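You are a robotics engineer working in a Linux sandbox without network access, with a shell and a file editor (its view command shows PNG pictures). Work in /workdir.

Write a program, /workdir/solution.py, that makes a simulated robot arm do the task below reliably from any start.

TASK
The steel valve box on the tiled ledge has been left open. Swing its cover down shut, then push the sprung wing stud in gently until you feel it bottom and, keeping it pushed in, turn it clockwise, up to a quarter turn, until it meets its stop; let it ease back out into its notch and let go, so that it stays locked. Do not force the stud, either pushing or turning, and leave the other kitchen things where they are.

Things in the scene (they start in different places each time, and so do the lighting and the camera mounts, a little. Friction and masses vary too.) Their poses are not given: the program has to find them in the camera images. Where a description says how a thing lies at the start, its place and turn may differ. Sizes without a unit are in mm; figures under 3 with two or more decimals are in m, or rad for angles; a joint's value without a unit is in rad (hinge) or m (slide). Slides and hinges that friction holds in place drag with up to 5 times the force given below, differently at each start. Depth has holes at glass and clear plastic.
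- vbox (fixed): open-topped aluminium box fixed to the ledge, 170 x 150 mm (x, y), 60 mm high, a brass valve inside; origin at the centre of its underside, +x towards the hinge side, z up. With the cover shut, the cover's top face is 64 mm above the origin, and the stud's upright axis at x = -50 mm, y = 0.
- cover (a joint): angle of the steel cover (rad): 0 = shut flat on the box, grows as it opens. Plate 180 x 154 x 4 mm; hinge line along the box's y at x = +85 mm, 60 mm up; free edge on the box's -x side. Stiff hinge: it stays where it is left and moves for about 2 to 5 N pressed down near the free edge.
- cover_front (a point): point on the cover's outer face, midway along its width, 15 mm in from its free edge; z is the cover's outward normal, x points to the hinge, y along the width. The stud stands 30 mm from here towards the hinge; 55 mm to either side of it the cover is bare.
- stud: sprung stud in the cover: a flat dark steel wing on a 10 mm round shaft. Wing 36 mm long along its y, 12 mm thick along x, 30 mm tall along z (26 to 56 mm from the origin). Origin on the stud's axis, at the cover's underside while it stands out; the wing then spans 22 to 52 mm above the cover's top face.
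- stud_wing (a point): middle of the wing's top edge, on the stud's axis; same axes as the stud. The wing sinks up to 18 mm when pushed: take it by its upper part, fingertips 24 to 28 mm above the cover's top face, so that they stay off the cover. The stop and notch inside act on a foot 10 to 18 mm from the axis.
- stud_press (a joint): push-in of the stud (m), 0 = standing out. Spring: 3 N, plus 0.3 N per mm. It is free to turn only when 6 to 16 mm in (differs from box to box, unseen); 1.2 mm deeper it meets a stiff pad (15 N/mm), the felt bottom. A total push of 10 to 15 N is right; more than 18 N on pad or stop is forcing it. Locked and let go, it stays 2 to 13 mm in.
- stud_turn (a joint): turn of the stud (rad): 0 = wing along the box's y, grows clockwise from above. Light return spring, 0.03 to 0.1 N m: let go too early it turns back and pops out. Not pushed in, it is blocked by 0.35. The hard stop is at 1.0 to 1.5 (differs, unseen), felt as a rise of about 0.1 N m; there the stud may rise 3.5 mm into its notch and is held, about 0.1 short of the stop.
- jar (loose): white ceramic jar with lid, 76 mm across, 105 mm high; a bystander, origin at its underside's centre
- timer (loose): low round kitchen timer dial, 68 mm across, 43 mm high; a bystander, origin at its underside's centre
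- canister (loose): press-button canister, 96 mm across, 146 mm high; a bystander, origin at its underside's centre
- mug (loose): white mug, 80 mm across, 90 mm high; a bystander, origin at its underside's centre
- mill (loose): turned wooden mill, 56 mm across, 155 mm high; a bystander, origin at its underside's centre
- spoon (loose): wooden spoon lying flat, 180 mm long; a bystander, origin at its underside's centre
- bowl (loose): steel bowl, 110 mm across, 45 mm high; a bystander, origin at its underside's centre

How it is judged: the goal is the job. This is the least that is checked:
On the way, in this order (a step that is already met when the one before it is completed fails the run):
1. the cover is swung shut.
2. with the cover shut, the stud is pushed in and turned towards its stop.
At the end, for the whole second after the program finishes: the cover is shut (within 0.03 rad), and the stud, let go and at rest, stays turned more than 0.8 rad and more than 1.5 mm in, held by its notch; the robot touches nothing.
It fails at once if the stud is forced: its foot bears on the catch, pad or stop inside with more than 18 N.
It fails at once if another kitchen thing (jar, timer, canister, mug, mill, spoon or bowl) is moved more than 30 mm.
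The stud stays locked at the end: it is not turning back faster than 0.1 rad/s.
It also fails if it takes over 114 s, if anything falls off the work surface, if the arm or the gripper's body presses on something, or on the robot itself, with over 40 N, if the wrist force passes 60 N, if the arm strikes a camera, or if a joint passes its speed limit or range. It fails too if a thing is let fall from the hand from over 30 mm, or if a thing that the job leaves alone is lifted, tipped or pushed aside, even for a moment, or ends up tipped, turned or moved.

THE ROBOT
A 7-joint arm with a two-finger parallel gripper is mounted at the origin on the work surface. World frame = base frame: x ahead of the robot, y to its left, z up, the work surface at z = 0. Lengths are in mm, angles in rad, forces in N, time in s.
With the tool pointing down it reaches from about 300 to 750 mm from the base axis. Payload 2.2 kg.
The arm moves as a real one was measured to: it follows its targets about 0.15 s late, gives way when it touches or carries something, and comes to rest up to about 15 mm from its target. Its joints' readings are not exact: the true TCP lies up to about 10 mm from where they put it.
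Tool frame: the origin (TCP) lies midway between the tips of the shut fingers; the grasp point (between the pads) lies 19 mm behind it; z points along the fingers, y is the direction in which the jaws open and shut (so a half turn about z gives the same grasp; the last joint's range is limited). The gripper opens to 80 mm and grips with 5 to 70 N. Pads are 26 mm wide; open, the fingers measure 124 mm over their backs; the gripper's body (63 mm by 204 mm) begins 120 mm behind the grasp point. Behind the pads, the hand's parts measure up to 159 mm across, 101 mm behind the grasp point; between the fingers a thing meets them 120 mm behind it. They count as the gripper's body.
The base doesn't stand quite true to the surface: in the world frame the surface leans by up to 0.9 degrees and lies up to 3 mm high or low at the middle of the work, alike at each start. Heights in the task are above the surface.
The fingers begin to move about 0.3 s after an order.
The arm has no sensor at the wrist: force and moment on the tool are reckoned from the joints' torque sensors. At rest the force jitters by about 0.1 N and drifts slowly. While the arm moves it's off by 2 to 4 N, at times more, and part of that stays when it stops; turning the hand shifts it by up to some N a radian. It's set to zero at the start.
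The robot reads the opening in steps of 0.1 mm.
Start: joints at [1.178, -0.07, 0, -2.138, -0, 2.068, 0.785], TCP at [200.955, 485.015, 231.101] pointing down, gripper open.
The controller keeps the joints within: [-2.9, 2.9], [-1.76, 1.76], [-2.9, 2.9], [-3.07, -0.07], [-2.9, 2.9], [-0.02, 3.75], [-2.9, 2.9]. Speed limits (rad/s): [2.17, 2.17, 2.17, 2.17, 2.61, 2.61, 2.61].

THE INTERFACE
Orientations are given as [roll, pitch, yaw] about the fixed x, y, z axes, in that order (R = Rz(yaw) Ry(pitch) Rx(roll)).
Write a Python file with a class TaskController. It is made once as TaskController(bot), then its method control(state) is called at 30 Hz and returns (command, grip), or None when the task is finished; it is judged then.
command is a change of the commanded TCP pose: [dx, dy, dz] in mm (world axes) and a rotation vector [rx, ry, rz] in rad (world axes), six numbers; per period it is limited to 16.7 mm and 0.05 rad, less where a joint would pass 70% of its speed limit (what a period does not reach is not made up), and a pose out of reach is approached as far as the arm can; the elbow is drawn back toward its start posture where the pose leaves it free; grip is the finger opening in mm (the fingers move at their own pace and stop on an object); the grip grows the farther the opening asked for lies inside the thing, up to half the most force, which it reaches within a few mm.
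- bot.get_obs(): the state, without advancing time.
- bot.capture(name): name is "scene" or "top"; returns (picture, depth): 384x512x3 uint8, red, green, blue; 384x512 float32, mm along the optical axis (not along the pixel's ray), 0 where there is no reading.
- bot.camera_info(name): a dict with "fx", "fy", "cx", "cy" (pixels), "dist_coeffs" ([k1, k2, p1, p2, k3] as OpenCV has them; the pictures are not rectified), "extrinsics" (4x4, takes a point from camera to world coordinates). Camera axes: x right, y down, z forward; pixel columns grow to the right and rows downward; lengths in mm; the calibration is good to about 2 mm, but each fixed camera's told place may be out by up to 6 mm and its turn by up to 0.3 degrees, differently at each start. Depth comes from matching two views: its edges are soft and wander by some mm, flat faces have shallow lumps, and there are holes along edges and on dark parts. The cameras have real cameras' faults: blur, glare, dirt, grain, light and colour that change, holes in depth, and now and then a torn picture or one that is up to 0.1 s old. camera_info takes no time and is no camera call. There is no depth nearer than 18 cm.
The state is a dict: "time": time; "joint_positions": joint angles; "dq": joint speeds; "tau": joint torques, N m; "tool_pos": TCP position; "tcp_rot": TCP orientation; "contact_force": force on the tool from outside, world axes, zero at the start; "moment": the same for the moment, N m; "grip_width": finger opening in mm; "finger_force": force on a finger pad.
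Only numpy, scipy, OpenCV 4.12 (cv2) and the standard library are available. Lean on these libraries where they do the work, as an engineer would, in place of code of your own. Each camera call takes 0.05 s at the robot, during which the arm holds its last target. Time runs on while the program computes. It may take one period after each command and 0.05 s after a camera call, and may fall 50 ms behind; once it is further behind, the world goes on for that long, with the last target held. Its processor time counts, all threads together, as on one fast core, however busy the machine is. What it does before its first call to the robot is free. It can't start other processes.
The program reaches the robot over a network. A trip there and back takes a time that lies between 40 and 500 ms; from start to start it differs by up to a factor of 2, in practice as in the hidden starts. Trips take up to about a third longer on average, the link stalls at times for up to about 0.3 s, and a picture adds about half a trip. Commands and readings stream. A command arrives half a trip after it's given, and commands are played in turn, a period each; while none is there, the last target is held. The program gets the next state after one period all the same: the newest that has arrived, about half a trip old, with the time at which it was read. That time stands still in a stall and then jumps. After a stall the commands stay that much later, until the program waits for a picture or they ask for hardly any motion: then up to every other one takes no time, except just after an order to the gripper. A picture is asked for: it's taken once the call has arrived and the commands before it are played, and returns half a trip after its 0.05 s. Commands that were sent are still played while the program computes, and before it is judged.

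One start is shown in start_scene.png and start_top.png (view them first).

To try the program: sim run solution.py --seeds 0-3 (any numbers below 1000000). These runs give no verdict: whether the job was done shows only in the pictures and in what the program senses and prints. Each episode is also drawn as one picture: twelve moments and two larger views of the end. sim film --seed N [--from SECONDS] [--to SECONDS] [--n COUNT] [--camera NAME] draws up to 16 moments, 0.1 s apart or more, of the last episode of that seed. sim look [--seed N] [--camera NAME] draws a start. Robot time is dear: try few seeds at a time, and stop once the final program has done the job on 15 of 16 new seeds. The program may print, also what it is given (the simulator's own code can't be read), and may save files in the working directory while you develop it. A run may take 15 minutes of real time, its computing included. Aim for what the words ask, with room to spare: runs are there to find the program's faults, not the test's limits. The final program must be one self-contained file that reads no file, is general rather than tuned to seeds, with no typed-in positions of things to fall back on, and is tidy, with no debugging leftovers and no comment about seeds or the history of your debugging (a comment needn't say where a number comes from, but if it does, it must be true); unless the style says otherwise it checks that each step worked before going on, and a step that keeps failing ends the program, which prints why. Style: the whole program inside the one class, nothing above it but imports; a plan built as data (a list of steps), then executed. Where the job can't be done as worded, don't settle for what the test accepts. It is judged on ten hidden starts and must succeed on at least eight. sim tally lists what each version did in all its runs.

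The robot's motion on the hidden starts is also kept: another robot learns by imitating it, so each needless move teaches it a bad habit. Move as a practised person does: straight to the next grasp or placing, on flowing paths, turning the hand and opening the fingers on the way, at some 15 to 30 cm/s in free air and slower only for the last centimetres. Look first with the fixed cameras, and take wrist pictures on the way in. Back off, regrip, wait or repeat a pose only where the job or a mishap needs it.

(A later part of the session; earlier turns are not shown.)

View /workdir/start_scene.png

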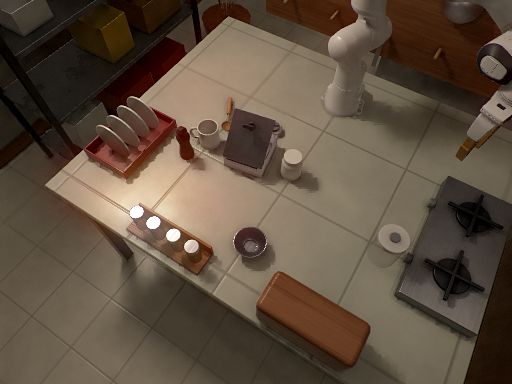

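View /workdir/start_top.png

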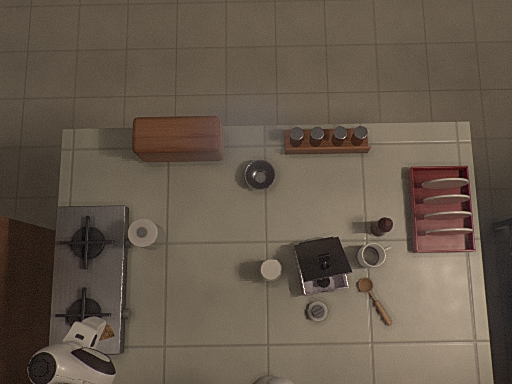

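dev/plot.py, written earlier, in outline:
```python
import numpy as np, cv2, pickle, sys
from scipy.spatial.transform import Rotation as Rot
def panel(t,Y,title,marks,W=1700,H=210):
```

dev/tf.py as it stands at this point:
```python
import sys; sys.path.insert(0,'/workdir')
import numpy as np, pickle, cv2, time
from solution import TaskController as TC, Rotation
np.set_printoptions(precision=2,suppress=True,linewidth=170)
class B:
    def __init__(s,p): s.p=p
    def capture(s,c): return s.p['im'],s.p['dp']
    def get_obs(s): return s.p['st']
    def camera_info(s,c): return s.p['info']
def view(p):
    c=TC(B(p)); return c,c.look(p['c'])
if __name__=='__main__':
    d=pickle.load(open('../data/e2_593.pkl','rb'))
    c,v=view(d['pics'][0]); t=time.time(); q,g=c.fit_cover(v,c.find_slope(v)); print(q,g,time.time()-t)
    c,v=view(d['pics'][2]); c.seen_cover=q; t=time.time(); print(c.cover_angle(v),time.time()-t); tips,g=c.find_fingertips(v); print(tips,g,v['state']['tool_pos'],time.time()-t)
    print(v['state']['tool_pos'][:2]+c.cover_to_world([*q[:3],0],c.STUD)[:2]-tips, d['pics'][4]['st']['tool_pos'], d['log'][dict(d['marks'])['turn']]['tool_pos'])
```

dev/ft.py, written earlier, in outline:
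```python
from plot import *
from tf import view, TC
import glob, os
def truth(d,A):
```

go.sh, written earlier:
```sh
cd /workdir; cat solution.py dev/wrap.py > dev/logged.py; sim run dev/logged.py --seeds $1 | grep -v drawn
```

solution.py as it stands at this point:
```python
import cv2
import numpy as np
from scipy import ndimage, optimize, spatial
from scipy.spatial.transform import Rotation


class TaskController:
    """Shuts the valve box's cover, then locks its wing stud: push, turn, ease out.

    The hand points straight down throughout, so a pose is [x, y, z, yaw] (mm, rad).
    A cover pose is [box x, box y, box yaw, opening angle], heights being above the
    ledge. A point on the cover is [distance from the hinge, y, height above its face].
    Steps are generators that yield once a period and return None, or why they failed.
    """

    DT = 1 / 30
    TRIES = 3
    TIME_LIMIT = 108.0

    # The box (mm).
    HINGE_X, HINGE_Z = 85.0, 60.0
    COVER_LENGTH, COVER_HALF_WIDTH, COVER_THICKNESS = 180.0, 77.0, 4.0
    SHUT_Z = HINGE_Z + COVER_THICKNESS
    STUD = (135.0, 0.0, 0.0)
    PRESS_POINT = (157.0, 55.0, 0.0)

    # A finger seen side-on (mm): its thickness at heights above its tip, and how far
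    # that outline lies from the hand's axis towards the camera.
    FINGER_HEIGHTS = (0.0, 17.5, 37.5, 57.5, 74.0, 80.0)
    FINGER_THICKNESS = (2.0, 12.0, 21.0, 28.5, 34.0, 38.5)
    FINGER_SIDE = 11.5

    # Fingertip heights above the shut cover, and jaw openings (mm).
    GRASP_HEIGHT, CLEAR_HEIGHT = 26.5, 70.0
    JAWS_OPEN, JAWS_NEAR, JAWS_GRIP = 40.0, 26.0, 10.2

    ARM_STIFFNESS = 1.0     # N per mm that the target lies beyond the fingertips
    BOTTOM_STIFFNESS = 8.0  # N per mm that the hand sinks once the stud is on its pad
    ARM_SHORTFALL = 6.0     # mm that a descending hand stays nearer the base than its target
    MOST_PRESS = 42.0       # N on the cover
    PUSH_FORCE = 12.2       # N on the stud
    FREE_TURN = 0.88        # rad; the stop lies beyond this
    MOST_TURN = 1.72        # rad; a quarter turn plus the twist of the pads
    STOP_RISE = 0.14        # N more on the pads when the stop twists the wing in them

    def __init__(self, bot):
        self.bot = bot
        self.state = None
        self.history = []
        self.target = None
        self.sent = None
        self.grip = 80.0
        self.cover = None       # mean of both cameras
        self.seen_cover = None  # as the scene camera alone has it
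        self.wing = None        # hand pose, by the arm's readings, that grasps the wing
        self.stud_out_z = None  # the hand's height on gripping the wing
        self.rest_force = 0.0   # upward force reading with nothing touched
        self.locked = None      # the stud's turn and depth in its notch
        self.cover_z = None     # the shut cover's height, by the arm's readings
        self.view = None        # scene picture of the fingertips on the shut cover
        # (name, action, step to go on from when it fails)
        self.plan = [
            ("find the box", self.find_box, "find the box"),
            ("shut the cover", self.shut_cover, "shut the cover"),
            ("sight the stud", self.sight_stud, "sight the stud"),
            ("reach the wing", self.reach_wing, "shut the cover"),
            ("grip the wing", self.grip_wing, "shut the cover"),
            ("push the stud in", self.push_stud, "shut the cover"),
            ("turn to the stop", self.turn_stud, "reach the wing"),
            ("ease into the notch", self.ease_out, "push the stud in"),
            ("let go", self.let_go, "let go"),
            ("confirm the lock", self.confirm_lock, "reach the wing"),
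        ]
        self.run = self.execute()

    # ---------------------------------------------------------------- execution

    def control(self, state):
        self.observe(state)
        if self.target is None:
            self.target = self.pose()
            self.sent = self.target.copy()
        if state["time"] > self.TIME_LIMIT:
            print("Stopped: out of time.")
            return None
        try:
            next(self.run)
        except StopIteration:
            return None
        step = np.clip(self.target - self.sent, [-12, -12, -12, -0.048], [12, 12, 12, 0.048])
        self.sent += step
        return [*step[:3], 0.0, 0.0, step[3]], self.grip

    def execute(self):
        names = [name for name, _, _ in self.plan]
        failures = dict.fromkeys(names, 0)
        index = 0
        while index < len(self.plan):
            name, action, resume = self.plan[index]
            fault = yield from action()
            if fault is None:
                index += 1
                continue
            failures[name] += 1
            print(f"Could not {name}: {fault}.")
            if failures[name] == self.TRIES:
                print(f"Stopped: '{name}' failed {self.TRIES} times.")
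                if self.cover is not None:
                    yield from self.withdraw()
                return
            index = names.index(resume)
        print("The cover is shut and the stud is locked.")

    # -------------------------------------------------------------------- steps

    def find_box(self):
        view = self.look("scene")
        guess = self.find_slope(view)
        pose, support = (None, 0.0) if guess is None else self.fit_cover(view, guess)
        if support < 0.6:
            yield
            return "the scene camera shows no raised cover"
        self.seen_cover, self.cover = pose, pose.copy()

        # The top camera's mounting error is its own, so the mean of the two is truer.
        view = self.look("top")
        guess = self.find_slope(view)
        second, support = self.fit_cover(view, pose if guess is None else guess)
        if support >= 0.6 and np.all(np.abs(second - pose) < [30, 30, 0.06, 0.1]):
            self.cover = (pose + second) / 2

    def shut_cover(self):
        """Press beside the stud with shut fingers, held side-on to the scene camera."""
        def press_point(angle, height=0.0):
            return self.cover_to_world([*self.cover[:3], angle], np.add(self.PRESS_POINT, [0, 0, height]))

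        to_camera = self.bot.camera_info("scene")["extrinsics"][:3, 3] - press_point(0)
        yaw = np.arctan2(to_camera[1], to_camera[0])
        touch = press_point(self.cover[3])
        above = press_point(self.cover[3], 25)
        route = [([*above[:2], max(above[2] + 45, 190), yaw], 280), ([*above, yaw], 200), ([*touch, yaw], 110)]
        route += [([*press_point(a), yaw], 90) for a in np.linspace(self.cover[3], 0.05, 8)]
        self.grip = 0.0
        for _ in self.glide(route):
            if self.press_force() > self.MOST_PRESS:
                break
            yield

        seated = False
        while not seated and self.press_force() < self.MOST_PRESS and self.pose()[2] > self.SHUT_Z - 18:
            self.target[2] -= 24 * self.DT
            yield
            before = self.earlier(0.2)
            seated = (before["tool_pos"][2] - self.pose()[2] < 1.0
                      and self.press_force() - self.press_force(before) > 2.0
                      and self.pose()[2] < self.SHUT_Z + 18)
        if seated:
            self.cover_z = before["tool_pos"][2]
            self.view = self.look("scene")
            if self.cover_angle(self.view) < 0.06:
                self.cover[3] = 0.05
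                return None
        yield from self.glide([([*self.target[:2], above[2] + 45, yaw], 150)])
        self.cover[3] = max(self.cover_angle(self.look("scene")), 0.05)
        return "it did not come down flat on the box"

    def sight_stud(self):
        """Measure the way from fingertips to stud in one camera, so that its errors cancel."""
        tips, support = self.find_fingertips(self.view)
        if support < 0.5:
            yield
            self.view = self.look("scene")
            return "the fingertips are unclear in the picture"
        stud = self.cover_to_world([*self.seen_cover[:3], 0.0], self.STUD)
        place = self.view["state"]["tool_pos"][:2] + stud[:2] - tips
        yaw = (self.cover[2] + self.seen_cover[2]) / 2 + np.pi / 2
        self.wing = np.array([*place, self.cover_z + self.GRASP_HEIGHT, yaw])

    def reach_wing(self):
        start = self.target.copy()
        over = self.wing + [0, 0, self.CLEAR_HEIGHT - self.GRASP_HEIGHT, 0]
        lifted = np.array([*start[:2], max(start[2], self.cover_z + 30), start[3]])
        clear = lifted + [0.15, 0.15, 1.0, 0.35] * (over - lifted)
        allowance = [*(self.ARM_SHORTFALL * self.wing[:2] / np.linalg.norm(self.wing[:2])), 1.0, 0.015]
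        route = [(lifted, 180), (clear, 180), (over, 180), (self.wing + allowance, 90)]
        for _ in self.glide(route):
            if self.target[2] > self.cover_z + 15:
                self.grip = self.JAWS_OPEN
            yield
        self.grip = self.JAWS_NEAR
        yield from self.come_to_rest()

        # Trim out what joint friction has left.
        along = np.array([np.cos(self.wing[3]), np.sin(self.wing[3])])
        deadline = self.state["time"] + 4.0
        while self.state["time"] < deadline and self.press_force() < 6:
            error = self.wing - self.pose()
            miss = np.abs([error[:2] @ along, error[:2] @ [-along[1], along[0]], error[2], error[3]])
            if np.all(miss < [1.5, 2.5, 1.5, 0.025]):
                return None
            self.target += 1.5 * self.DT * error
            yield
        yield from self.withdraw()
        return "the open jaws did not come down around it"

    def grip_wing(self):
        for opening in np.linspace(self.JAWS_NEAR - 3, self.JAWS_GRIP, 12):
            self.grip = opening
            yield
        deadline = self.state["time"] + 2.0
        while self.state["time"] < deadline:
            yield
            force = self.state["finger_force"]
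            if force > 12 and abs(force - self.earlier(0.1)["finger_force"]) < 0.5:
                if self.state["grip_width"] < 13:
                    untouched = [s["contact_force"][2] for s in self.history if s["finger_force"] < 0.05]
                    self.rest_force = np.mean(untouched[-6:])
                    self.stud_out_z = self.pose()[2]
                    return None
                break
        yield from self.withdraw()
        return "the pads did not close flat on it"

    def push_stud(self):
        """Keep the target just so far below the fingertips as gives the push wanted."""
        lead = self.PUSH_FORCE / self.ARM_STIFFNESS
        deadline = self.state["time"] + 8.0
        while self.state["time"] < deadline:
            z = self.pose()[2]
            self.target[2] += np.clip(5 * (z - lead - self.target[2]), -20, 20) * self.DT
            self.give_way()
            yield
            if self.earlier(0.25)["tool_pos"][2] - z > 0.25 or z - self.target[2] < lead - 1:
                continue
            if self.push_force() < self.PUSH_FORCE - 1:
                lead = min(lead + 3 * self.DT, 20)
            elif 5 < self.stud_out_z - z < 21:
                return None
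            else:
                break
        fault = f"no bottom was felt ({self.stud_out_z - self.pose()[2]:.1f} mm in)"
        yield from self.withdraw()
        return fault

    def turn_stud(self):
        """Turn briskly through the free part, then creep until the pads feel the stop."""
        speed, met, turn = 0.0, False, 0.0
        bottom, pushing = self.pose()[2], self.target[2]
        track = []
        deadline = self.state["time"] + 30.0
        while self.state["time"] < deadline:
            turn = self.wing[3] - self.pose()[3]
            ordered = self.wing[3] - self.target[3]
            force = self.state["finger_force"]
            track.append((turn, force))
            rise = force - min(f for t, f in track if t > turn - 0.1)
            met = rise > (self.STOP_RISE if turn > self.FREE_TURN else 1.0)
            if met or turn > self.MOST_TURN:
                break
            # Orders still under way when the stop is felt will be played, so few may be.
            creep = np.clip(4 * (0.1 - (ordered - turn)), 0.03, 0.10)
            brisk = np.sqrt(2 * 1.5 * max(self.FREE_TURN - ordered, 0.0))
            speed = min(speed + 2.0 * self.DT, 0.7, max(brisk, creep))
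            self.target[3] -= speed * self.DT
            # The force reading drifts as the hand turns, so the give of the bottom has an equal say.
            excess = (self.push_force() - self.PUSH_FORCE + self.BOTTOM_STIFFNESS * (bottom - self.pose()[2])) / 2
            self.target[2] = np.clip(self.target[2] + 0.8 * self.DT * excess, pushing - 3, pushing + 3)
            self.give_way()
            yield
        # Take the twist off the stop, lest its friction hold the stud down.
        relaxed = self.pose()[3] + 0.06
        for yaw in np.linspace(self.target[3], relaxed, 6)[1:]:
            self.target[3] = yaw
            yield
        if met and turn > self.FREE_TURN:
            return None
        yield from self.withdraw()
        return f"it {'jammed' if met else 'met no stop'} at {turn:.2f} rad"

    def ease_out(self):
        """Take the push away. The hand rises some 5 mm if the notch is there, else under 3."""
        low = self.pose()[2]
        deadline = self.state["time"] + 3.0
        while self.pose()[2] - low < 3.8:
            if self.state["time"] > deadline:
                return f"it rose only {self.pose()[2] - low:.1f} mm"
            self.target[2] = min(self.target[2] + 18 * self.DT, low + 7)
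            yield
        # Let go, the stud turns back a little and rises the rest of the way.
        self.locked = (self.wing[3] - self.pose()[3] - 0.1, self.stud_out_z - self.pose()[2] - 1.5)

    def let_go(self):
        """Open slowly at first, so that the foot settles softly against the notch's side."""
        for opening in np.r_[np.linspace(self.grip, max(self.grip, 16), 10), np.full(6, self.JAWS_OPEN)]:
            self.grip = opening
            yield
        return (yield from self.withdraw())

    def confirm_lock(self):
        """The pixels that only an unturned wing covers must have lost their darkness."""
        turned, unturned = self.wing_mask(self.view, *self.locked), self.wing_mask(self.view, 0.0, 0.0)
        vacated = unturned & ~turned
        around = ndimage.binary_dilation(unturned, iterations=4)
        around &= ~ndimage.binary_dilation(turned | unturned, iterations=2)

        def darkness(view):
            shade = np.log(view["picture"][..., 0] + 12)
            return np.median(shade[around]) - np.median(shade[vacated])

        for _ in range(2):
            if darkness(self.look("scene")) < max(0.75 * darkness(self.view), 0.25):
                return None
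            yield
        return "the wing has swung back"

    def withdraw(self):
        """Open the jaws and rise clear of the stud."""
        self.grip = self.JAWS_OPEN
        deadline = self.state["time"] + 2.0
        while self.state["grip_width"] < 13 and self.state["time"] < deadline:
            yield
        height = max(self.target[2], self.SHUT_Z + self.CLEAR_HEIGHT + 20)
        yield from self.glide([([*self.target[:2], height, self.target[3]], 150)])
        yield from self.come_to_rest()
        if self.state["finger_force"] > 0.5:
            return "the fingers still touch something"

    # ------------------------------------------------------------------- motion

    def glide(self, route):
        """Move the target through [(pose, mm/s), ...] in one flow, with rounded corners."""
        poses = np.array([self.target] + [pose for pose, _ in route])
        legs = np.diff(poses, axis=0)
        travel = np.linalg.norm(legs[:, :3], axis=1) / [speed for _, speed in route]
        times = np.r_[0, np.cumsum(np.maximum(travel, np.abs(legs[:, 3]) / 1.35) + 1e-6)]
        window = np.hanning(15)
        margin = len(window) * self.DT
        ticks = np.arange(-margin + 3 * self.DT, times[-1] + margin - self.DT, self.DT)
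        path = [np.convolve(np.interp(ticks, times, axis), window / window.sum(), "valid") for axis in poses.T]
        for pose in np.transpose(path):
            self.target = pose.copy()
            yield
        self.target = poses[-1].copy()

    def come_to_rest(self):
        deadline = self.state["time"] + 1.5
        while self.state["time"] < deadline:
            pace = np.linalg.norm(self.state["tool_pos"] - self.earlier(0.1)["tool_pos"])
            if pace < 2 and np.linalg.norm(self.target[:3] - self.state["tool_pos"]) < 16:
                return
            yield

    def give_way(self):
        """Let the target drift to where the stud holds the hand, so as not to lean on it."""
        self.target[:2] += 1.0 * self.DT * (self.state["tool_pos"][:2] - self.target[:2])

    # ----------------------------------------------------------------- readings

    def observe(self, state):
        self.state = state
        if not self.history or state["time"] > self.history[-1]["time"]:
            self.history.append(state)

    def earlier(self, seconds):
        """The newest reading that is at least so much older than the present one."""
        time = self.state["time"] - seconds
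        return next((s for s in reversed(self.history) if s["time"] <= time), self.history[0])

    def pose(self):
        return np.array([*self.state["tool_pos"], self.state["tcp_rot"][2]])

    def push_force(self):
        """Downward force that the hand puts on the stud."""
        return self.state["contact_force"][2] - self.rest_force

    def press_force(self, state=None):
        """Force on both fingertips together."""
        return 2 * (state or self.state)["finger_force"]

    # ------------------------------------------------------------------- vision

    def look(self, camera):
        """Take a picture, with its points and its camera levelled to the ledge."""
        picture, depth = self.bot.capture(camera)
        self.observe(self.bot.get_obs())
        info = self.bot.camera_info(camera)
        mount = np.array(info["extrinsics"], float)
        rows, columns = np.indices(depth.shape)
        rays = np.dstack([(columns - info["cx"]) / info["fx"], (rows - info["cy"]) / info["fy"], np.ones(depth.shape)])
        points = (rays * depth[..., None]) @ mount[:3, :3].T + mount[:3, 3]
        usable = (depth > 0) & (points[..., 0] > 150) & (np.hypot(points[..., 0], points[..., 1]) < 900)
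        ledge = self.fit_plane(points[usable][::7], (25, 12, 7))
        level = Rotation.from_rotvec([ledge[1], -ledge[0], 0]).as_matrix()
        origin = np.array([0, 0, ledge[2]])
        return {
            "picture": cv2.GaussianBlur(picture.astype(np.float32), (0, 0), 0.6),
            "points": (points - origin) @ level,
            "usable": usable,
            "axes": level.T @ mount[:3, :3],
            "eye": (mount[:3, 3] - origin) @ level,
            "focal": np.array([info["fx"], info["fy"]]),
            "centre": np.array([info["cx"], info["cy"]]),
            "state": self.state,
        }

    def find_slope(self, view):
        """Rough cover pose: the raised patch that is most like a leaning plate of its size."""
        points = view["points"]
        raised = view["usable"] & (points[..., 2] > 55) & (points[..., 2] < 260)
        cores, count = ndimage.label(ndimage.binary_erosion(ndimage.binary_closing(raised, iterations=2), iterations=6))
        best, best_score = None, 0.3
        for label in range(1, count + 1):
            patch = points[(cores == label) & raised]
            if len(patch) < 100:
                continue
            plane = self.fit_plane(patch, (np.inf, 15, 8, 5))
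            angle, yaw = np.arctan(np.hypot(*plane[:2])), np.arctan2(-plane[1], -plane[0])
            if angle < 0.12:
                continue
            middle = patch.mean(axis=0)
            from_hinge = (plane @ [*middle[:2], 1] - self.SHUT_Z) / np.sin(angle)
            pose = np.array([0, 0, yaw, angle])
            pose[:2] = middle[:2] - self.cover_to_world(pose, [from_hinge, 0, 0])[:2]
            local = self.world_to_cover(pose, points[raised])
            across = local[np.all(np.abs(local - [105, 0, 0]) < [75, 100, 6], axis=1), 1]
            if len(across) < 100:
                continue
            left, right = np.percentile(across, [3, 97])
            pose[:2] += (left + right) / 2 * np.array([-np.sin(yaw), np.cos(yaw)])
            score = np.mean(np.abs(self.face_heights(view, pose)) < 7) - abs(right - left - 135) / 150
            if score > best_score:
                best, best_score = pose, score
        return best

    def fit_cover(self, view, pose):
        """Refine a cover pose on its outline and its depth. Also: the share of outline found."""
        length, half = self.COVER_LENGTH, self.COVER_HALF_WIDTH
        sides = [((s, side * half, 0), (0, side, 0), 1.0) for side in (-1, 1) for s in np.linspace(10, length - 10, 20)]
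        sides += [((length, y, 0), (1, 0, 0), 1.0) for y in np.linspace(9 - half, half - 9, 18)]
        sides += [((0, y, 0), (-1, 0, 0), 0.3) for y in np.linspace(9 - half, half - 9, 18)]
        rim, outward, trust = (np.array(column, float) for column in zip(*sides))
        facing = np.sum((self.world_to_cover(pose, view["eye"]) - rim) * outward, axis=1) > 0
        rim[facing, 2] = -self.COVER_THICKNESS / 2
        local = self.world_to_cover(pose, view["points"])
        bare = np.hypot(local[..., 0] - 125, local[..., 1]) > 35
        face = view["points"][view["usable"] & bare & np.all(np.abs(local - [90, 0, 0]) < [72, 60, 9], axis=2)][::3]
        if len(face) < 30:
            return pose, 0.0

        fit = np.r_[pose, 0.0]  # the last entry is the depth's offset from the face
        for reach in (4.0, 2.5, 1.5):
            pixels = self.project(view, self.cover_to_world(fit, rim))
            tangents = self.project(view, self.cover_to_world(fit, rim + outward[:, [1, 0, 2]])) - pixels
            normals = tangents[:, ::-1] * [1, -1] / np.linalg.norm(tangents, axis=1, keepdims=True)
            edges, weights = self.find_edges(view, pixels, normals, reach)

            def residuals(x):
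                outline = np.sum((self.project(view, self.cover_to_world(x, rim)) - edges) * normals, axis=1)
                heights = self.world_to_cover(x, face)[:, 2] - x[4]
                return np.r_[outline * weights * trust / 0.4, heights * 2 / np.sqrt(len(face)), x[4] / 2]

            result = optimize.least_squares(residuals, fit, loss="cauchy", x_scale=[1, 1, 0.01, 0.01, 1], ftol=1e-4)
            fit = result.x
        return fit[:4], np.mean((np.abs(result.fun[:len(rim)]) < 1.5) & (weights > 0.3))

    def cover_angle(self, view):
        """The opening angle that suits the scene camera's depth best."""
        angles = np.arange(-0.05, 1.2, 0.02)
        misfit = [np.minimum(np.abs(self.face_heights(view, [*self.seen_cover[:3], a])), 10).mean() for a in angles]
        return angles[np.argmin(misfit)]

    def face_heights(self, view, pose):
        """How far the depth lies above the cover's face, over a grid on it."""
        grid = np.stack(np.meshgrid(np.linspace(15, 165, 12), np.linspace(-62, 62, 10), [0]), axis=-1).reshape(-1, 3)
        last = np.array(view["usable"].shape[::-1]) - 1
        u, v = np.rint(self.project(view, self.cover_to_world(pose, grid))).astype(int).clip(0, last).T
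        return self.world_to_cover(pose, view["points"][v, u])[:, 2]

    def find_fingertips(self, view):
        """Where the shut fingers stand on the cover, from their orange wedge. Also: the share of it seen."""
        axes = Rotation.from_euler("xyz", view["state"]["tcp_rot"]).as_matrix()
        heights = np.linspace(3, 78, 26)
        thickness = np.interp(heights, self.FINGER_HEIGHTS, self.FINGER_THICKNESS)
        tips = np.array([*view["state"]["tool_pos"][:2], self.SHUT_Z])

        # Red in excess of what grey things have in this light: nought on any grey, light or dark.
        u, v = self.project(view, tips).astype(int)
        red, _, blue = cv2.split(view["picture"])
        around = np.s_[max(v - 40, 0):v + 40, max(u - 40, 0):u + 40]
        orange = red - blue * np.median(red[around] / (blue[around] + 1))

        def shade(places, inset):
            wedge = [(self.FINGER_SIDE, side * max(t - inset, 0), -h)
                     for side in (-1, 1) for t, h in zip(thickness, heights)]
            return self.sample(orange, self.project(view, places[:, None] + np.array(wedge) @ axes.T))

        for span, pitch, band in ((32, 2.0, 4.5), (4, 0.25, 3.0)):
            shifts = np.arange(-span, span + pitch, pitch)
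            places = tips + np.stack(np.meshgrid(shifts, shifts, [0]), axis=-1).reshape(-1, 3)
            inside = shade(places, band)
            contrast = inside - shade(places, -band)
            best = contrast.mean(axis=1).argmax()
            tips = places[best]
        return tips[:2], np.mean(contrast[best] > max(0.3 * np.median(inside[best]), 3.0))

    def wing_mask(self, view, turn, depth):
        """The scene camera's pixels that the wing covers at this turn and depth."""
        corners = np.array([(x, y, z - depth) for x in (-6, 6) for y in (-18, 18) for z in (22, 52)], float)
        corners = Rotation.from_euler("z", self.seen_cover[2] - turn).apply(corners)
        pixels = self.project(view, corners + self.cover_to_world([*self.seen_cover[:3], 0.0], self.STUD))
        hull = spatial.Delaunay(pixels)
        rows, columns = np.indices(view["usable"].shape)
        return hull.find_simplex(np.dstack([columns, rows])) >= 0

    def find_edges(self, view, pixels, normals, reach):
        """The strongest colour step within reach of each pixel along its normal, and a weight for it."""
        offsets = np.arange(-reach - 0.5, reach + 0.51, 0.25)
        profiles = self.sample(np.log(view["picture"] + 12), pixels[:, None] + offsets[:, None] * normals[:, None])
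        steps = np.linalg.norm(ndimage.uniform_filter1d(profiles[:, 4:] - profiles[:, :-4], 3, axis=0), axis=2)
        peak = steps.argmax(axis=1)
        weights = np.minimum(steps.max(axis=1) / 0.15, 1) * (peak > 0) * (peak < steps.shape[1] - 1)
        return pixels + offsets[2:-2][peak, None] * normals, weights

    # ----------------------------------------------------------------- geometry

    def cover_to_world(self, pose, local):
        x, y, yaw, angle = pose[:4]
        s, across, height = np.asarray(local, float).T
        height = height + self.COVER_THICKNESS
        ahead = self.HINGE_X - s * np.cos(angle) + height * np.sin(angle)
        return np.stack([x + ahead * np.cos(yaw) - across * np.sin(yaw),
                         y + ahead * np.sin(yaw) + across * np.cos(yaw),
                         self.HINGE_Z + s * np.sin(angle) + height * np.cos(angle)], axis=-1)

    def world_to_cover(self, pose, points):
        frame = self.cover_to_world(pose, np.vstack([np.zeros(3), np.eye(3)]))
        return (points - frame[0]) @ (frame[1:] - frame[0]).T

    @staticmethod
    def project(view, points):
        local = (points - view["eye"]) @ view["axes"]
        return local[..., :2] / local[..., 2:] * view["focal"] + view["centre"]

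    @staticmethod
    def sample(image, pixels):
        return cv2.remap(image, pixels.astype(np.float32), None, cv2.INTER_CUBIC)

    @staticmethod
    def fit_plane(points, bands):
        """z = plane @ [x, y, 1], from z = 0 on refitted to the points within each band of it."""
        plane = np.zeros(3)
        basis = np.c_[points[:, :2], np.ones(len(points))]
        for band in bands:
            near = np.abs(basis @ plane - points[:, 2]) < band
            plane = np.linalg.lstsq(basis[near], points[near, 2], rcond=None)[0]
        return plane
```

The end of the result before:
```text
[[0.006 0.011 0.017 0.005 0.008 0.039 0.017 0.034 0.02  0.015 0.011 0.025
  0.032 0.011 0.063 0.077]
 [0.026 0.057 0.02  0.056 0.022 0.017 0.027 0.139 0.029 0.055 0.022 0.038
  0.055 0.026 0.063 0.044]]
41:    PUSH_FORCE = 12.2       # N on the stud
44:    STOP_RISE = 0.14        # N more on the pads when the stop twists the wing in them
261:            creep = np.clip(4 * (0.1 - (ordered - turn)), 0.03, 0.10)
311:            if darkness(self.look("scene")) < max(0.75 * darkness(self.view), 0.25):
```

```bash
cd /workdir; sed -i 's/STOP_RISE = 0.14 /STOP_RISE = 0.16 /' solution.py; sim run solution.py --seeds 1000-1007 | grep -v "printed:"
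```

```text
seed 1000: ran (23.82 s, 0.13 s of it while the program computed)
  peaks (forces smoothed over 0.04 s; joint_speed as a share of its limit): {'wrist_N': 22.08, 'joint_speed': 0.58}
    The cover is shut and the stud is locked.
seed 1001: ran (24.04 s, 0.18 s of it while the program computed)
  peaks (forces smoothed over 0.04 s; joint_speed as a share of its limit): {'wrist_N': 29.66, 'joint_speed': 0.59}
    The cover is shut and the stud is locked.
seed 1002: ran (25.71 s, 0.12 s of it while the program computed)
  peaks (forces smoothed over 0.04 s; joint_speed as a share of its limit): {'wrist_N': 22.68, 'joint_speed': 0.59}
    The cover is shut and the stud is locked.
seed 1003: ran (26.79 s, 0.13 s of it while the program computed)
  peaks (forces smoothed over 0.04 s; joint_speed as a share of its limit): {'wrist_N': 28.32, 'joint_speed': 0.58}
    The cover is shut and the stud is locked.
seed 1004: ran (42.86 s, 0.05 s of it while the program computed)
  peaks (forces smoothed over 0.04 s; joint_speed as a share of its limit): {'wrist_N': 23.39, 'joint_speed': 0.56}
    Could not grip the wing: the pads did not close flat on it.
    Could not grip the wing: the pads did not close flat on it.
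    The cover is shut and the stud is locked.
seed 1005: ran (28.52 s, 0.05 s of it while the program computed)
  peaks (forces smoothed over 0.04 s; joint_speed as a share of its limit): {'wrist_N': 22.21, 'joint_speed': 0.58}
    The cover is shut and the stud is locked.
seed 1006: ran (22.96 s, 0.16 s of it while the program computed)
  peaks (forces smoothed over 0.04 s; joint_speed as a share of its limit): {'wrist_N': 22.92, 'joint_speed': 0.57}
    The cover is shut and the stud is locked.
seed 1007: ran (24.0 s, 0.18 s of it while the program computed)
  peaks (forces smoothed over 0.04 s; joint_speed as a share of its limit): {'wrist_N': 20.34, 'joint_speed': 0.57}
    The cover is shut and the stud is locked.
seed 1000 drawn, picture: /workdir/pics/film_35_1000.png
seed 1001 drawn, picture: /workdir/pics/film_35_1001.png
seed 1002 drawn, picture: /workdir/pics/film_35_1002.png
seed 1003 drawn, picture: /workdir/pics/film_35_1003.png
seed 1004 drawn, picture: /workdir/pics/film_35_1004.png
seed 1005 drawn, picture: /workdir/pics/film_35_1005.png
seed 1006 drawn, picture: /workdir/pics/film_35_1006.png
seed 1007 drawn, picture: /workdir/pics/film_35_1007.png
8 run
```

```bash
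cd /workdir/dev; mv ../data/r_* ../data/old/; sh go.sh 1004; python3 plot.py ../data/r_*.pkl 5 30; python3 - <<'E'
from plot import *
import glob
d,A=load(glob.glob('../data/r_*')[0])
for n,i in d['marks']:
    if n=='grip': print(' '.join('%.1f:%.1f'%(A['grip_width'][k],A['finger_force'][k]) for k in range(i+15,i+50)))
E
python3 rep.py ../data/r_*; cp ../pics/a.png ../pics/b.png; python3 plot.py ../data/r_*.pkl 5 30
```

View /workdir/pics/p.png

```text
seed 1004: ran (33.66 s, 0.11 s of it while the program computed)
  peaks (forces smoothed over 0.04 s; joint_speed as a share of its limit): {'wrist_N': 22.39, 'joint_speed': 0.59}
  printed:
    Could not grip the wing: the pads did not close flat on it.
    The cover is shut and the stud is locked.
    LOG 961_968 cover [ 4.7585e+02 -1.0429e+02 -5.1000e-01  5.0000e-02] [('find', 0.0), ('shut', 0.0), ('sight', 4.7), ('reach', 4.7), ('grip', 6.8), ('shut', 11.3), ('sight', 13.9), ('reach', 13.9), ('grip', 16.1), ('push', 17.3), ('turn', 20.1), ('ease', 25.7), ('let', 27.3), ('confirm', 29.4)]
1 run
26.2:0.0 26.1:0.0 26.1:0.0 25.7:0.0 24.1:0.0 22.7:0.0 21.7:0.0 21.2:0.0 20.9:0.0 20.2:0.0 19.3:0.0 18.3:0.0 17.1:0.0 16.0:0.0 14.9:0.0 14.2:0.0 13.1:0.0 13.1:0.0 10.8:0.0 10.6:0.0 10.3:0.0 10.3:0.0 10.2:0.0 10.2:0.0 10.2:0.0 10.2:0.0 10.2:0.0 10.2:0.0 10.2:0.0 10.2:0.0 10.2:0.0 10.2:0.0 10.2:0.0 10.2:0.0 10.2:0.0
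26.1:0.0 26.1:0.0 26.0:0.0 26.0:0.0 26.0:0.0 26.0:0.0 22.1:0.8 20.8:0.7 19.9:0.9 18.6:1.1 17.8:1.3 16.6:1.5 15.0:1.7 13.7:1.9 12.9:2.2 11.7:4.5 11.1:13.2 10.8:16.7 10.7:18.2 10.7:18.7 10.7:18.8 10.6:18.9 10.6:19.0 10.6:19.0 10.6:19.0 10.6:19.0 10.6:19.0 10.6:19.0 10.6:19.0 10.6:19.0 10.6:19.0 10.6:19.0 10.6:19.0 10.6:19.0 10.6:19.0
961_968  a0.05 yaw-0.51 drag 2.1 zc69.2 press(160, 54) sup0.67 off(  3.8,  7.8) gripdrag( 5.8, 2.3) orb0.6 ff19.0 in10.5 push10.7/13.3 turn1.13 rise0.58 up5.0 T31.3
```

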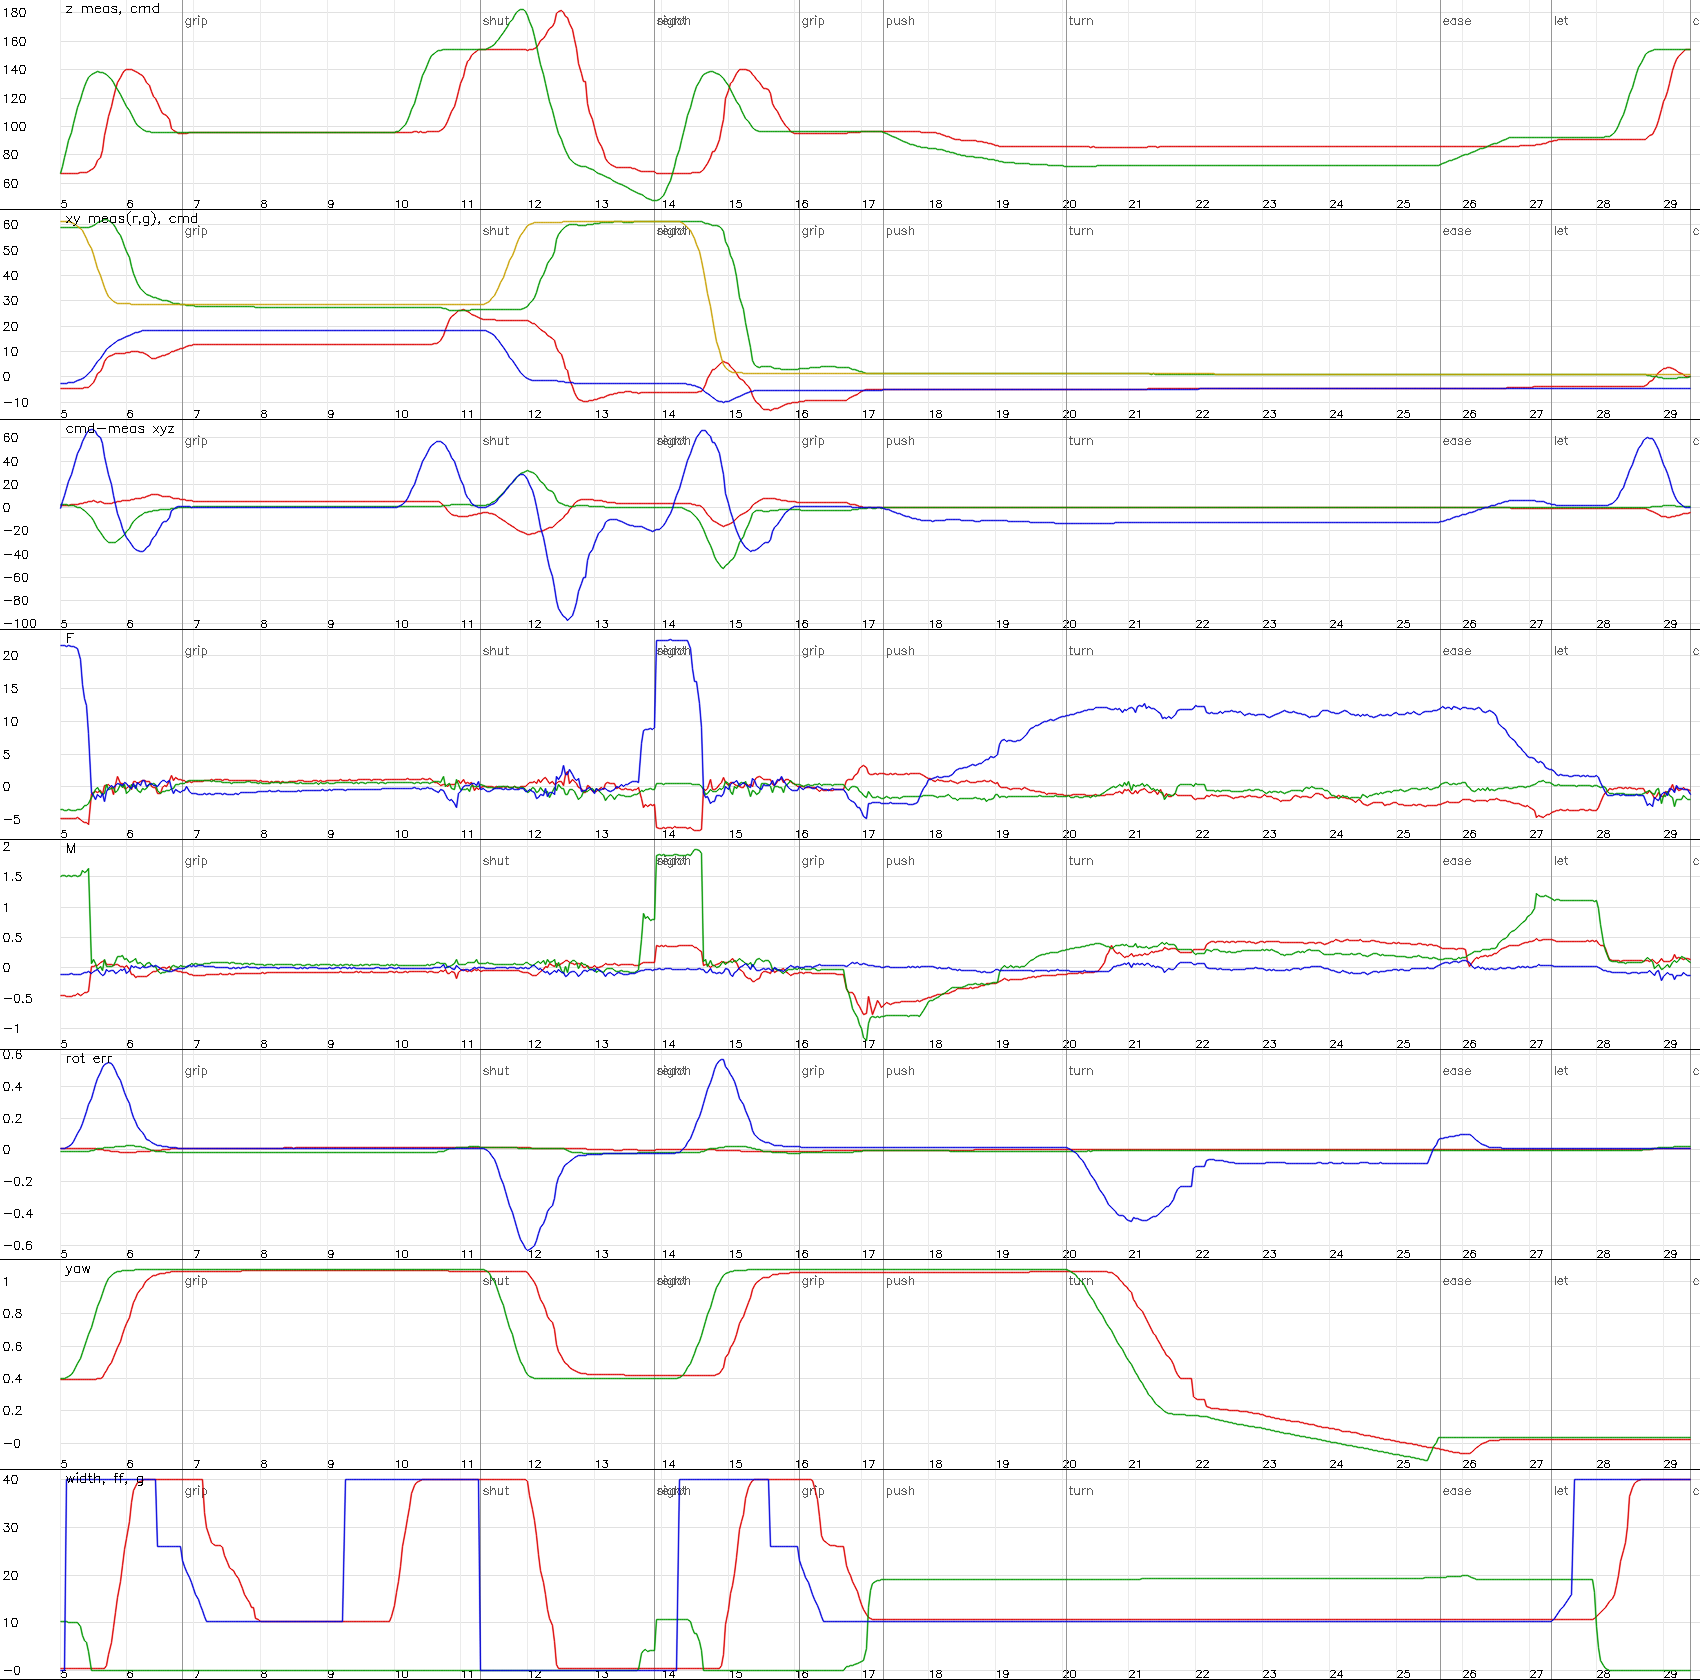

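```bash
cd /workdir/dev; cat > fx.py <<'E'
from plot import *
from tf import view
import glob
d,A=load(glob.glob('../data/r_*')[0]); T=[]
for p in d['pics'][2:4]:
    c,v=view(p); tips,g=c.find_fingertips(v); print(tips-p['st']['tool_pos'][:2],g)
    u=c.project(v,np.r_[p['st']['tool_pos'][:2],64]).astype(int)-40; s=np.s_[u[1]:u[1]+80,u[0]:u[0]+80]
    red,_,blue=cv2.split(v['picture']); k=np.median(red[s]/(blue[s]+1)); o=red-blue*k; print(k)
    a=cv2.resize(p['im'][s][...,::-1],None,fx=7,fy=7,interpolation=cv2.INTER_CUBIC)
    R=Rot.from_euler('xyz',p['st']['tcp_rot']).as_matrix()
    for sd in(-1,1):
        pts=np.array([(11.5,sd*b,-h) for h,b in zip(c.FINGER_HEIGHTS,c.FINGER_THICKNESS)])@R.T+np.r_[tips,64]
        cv2.polylines(a,[((c.project(v,pts)-u+.5)*7).astype(np.int32)],False,(0,255,0),1)
    l=np.log(red+12)-np.log(blue+12)
    T.append(np.hstack([a]+[cv2.cvtColor(cv2.resize(np.clip(x,0,255).astype(np.uint8),None,fx=7,fy=7),cv2.COLOR_GRAY2BGR) for x in(o[s]*2+100,l[s]*250)]))
cv2.imwrite('../pics/a.png',np.vstack(T))
E
python3 fx.py
```

View /workdir/pics/a.png

```text
[-19.75 -19.25] 0.75
1.0159056
[3.75 7.75] 0.6730769230769231
1.0212556
```

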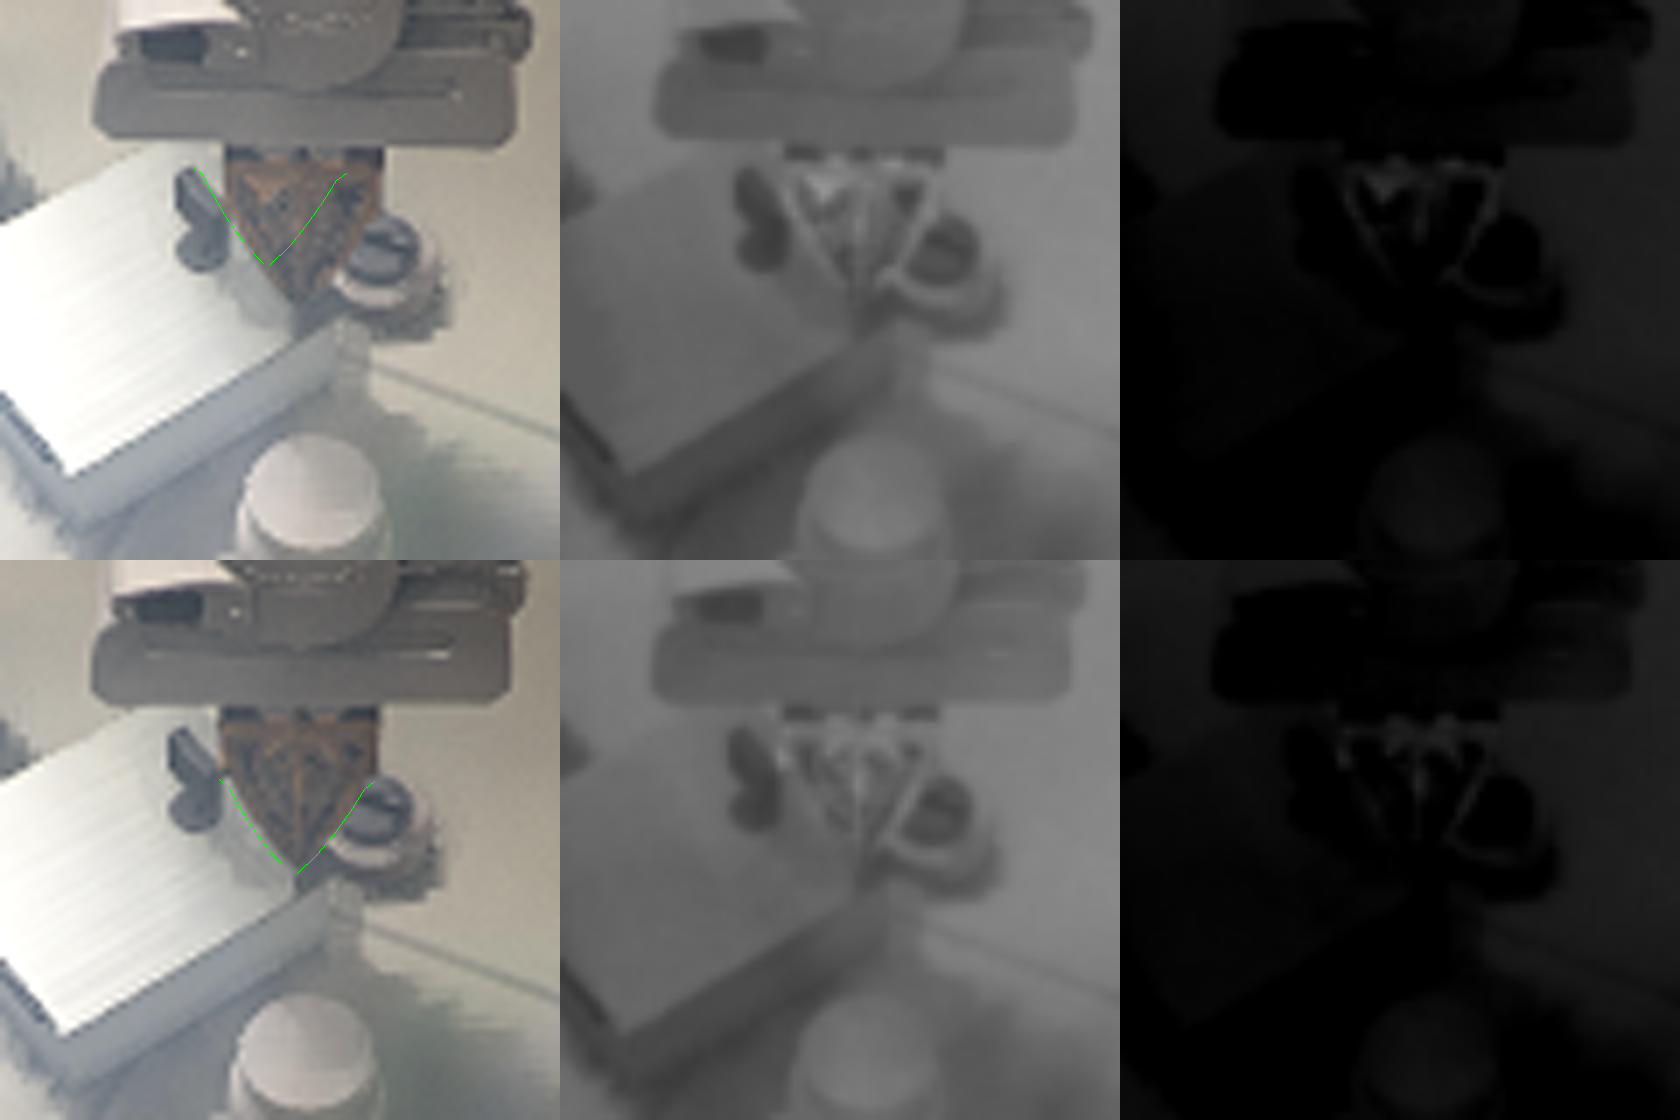

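```bash
cd /workdir/dev; cat > fz.py <<'E'
from plot import *
from tf import view
from ft import truth
import glob
np.set_printoptions(precision=2,suppress=True,linewidth=200)
C=[]
for fn in sorted(glob.glob('../data/r_*')+glob.glob('../data/old/r_*')):
    d,A=load(fn); M=dict(d['marks'])
    for pic in [p for p in d['pics'] if p['c']=='scene' and 0<p['i']<=M['reach']]:
        c,v=view(pic); stud=c.cover_to_world([*d['seen'][:3],0],c.STUD)[:2]
        C.append((fn[-11:-4],c,v,pic['st']['tool_pos'][:2]+stud-truth(d,A)))
def est(c,v,feat,top,clip,fine_top):
    axes=Rot.from_euler('xyz',v['state']['tcp_rot']).as_matrix(); tips=np.r_[v['state']['tool_pos'][:2],64]
    u,w=c.project(v,tips).astype(int); R,G,B=cv2.split(v['picture']); s=np.s_[w-40:w+40,u-40:u+40]
    f=feat(R,G,B,np.median(R[s]/(B[s]+1)),np.median(R[s]/(G[s]+1))).astype(np.float32)
    for span,pitch,band,tp in((32,2.,4.5,top),(4,.25,3.,fine_top)):
        h=np.arange(3,tp+1,3.); th=np.interp(h,c.FINGER_HEIGHTS,c.FINGER_THICKNESS)
        sh=lambda pl,i:c.sample(f,c.project(v,pl[:,None]+np.array([(11.5,sd*max(t-i,0),-a) for sd in(-1,1) for t,a in zip(th,h)])@axes.T))
        g=np.arange(-span,span+pitch,pitch); pl=tips+np.stack(np.meshgrid(g,g,[0]),-1).reshape(-1,3)
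        con=sh(pl,band)-sh(pl,-band); sc=(np.sign(con)*np.abs(con)**clip).mean(1); b=sc.argmax(); tips=pl[b]
        if span>10: mar=sc[np.linalg.norm(pl-tips,axis=1)>12].max()/sc[b]
    return tips[:2],mar,np.mean(con[b]>3),axes[:2,:2]
F={'R-kB':lambda R,G,B,k,g:R-k*B}
for a in(.15,.3,.5): F['R-kB-%.2fB'%a]=lambda R,G,B,k,g,a=a:R-k*B-a*B
for a in(.15,.3): F['R-gG-%.2fB'%a]=lambda R,G,B,k,g,a=a:R-g*G-a*B
for a in(.1,.2,.35): F['both-%.2fB'%a]=lambda R,G,B,k,g,a=a:R-(g*G+k*B)/2-a*B
for n,f in F.items():
  for top,clip,ft in((78,1,78),(111,1,78),(111,.5,78),(111,.5,111)):
    r=[est(c,v,f,top,clip,ft) for _,c,v,_ in C]; e=np.array([(x[0]-cc[3])@x[3] for x,cc in zip(r,C)]); m=np.array([x[1] for x in r])
    print('%-12s'%n,top,clip,ft,'bias',e.mean(0),'sd',e.std(0),'max',np.abs(e-e.mean(0)).max(0),'rival mean %.2f max %.2f'%(m.mean(),m.max()),'minsup %.2f'%min(x[2] for x in r))
E
python3 fz.py
```

```text
R-kB         78 1 78 bias [-1.32  2.43] sd [6.46 4.27] max [25.71 17.13] rival mean 0.62 max 0.95 minsup 0.67
R-kB         111 1 78 bias [0.48 1.55] sd [2.14 1.2 ] max [6.35 3.27] rival mean 0.49 max 0.86 minsup 0.58
R-kB         111 0.5 78 bias [0.71 1.69] sd [2.82 1.59] max [9.79 5.33] rival mean 0.55 max 0.89 minsup 0.54
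R-kB         111 0.5 111 bias [0.61 1.91] sd [2.93 1.45] max [10.42  4.53] rival mean 0.55 max 0.89 minsup 0.59
R-kB-0.15B   78 1 78 bias [0.12 1.41] sd [1.51 0.93] max [2.74 1.65] rival mean 0.59 max 0.89 minsup 0.83
R-kB-0.15B   111 1 78 bias [0.12 1.41] sd [1.51 0.93] max [2.74 1.65] rival mean 0.46 max 0.62 minsup 0.83
R-kB-0.15B   111 0.5 78 bias [0.13 1.36] sd [1.52 0.91] max [2.75 1.6 ] rival mean 0.53 max 0.72 minsup 0.83
R-kB-0.15B   111 0.5 111 bias [-0.05  1.66] sd [1.64 1.05] max [3.58 1.97] rival mean 0.53 max 0.72 minsup 0.89
R-kB-0.30B   78 1 78 bias [-0.02  1.38] sd [1.5  0.89] max [2.6  1.64] rival mean 0.57 max 0.71 minsup 0.98
R-kB-0.30B   111 1 78 bias [-0.02  1.38] sd [1.5  0.89] max [2.6  1.64] rival mean 0.45 max 0.53 minsup 0.98
R-kB-0.30B   111 0.5 78 bias [-0.11  1.34] sd [1.41 0.88] max [2.51 1.6 ] rival mean 0.52 max 0.66 minsup 0.98
R-kB-0.30B   111 0.5 111 bias [-0.18  1.65] sd [1.5  0.92] max [2.53 1.69] rival mean 0.52 max 0.66 minsup 0.97
R-kB-0.50B   78 1 78 bias [-0.16  1.35] sd [1.39 0.88] max [2.45 1.61] rival mean 0.56 max 0.63 minsup 0.98
R-kB-0.50B   111 1 78 bias [-0.16  1.35] sd [1.39 0.88] max [2.45 1.61] rival mean 0.46 max 0.53 minsup 0.98
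R-kB-0.50B   111 0.5 78 bias [-0.2   1.35] sd [1.38 0.89] max [2.41 1.61] rival mean 0.53 max 0.67 minsup 0.98
R-kB-0.50B   111 0.5 111 bias [-0.43  1.6 ] sd [1.36 0.88] max [2.38 1.66] rival mean 0.53 max 0.67 minsup 0.97
R-gG-0.15B   78 1 78 bias [-0.04  1.32] sd [1.43 0.84] max [2.76 1.58] rival mean 0.57 max 0.67 minsup 0.94
R-gG-0.15B   111 1 78 bias [-0.04  1.32] sd [1.43 0.84] max [2.76 1.58] rival mean 0.44 max 0.52 minsup 0.94
R-gG-0.15B   111 0.5 78 bias [0.02 1.32] sd [1.4  0.84] max [2.82 1.58] rival mean 0.52 max 0.60 minsup 0.94
R-gG-0.15B   111 0.5 111 bias [-0.11  1.46] sd [1.38 0.87] max [2.51 1.5 ] rival mean 0.52 max 0.60 minsup 0.93
R-gG-0.30B   78 1 78 bias [-0.18  1.34] sd [1.39 0.86] max [2.51 1.62] rival mean 0.57 max 0.69 minsup 0.94
R-gG-0.30B   111 1 78 bias [-0.18  1.34] sd [1.39 0.86] max [2.51 1.62] rival mean 0.47 max 0.55 minsup 0.94
R-gG-0.30B   111 0.5 78 bias [-0.2   1.31] sd [1.4  0.85] max [2.6  1.59] rival mean 0.54 max 0.64 minsup 0.94
R-gG-0.30B   111 0.5 111 bias [-0.35  1.51] sd [1.33 0.84] max [2.46 1.58] rival mean 0.54 max 0.64 minsup 0.96
both-0.10B   78 1 78 bias [0.17 1.36] sd [1.49 0.87] max [2.79 1.59] rival mean 0.59 max 0.86 minsup 0.81
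both-0.10B   111 1 78 bias [0.17 1.36] sd [1.49 0.87] max [2.79 1.59] rival mean 0.46 max 0.62 minsup 0.81
both-0.10B   111 0.5 78 bias [0.15 1.35] sd [1.46 0.88] max [2.76 1.59] rival mean 0.52 max 0.68 minsup 0.85
both-0.10B   111 0.5 111 bias [0.03 1.61] sd [1.55 0.96] max [3.04 1.82] rival mean 0.52 max 0.68 minsup 0.86
both-0.20B   78 1 78 bias [0.01 1.34] sd [1.49 0.87] max [2.62 1.6 ] rival mean 0.57 max 0.72 minsup 0.94
both-0.20B   111 1 78 bias [0.01 1.34] sd [1.49 0.87] max [2.62 1.6 ] rival mean 0.45 max 0.53 minsup 0.94
both-0.20B   111 0.5 78 bias [-0.02  1.35] sd [1.44 0.87] max [2.59 1.61] rival mean 0.51 max 0.64 minsup 0.92
both-0.20B   111 0.5 111 bias [-0.18  1.57] sd [1.44 0.91] max [2.5  1.62] rival mean 0.51 max 0.64 minsup 0.95
both-0.35B   78 1 78 bias [-0.15  1.34] sd [1.37 0.86] max [2.46 1.6 ] rival mean 0.56 max 0.62 minsup 0.98
both-0.35B   111 1 78 bias [-0.15  1.34] sd [1.37 0.86] max [2.46 1.6 ] rival mean 0.45 max 0.53 minsup 0.98
both-0.35B   111 0.5 78 bias [-0.15  1.32] sd [1.36 0.86] max [2.46 1.58] rival mean 0.53 max 0.65 minsup 0.98
both-0.35B   111 0.5 111 bias [-0.35  1.54] sd [1.35 0.88] max [2.46 1.61] rival mean 0.53 max 0.65 minsup 0.97
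```

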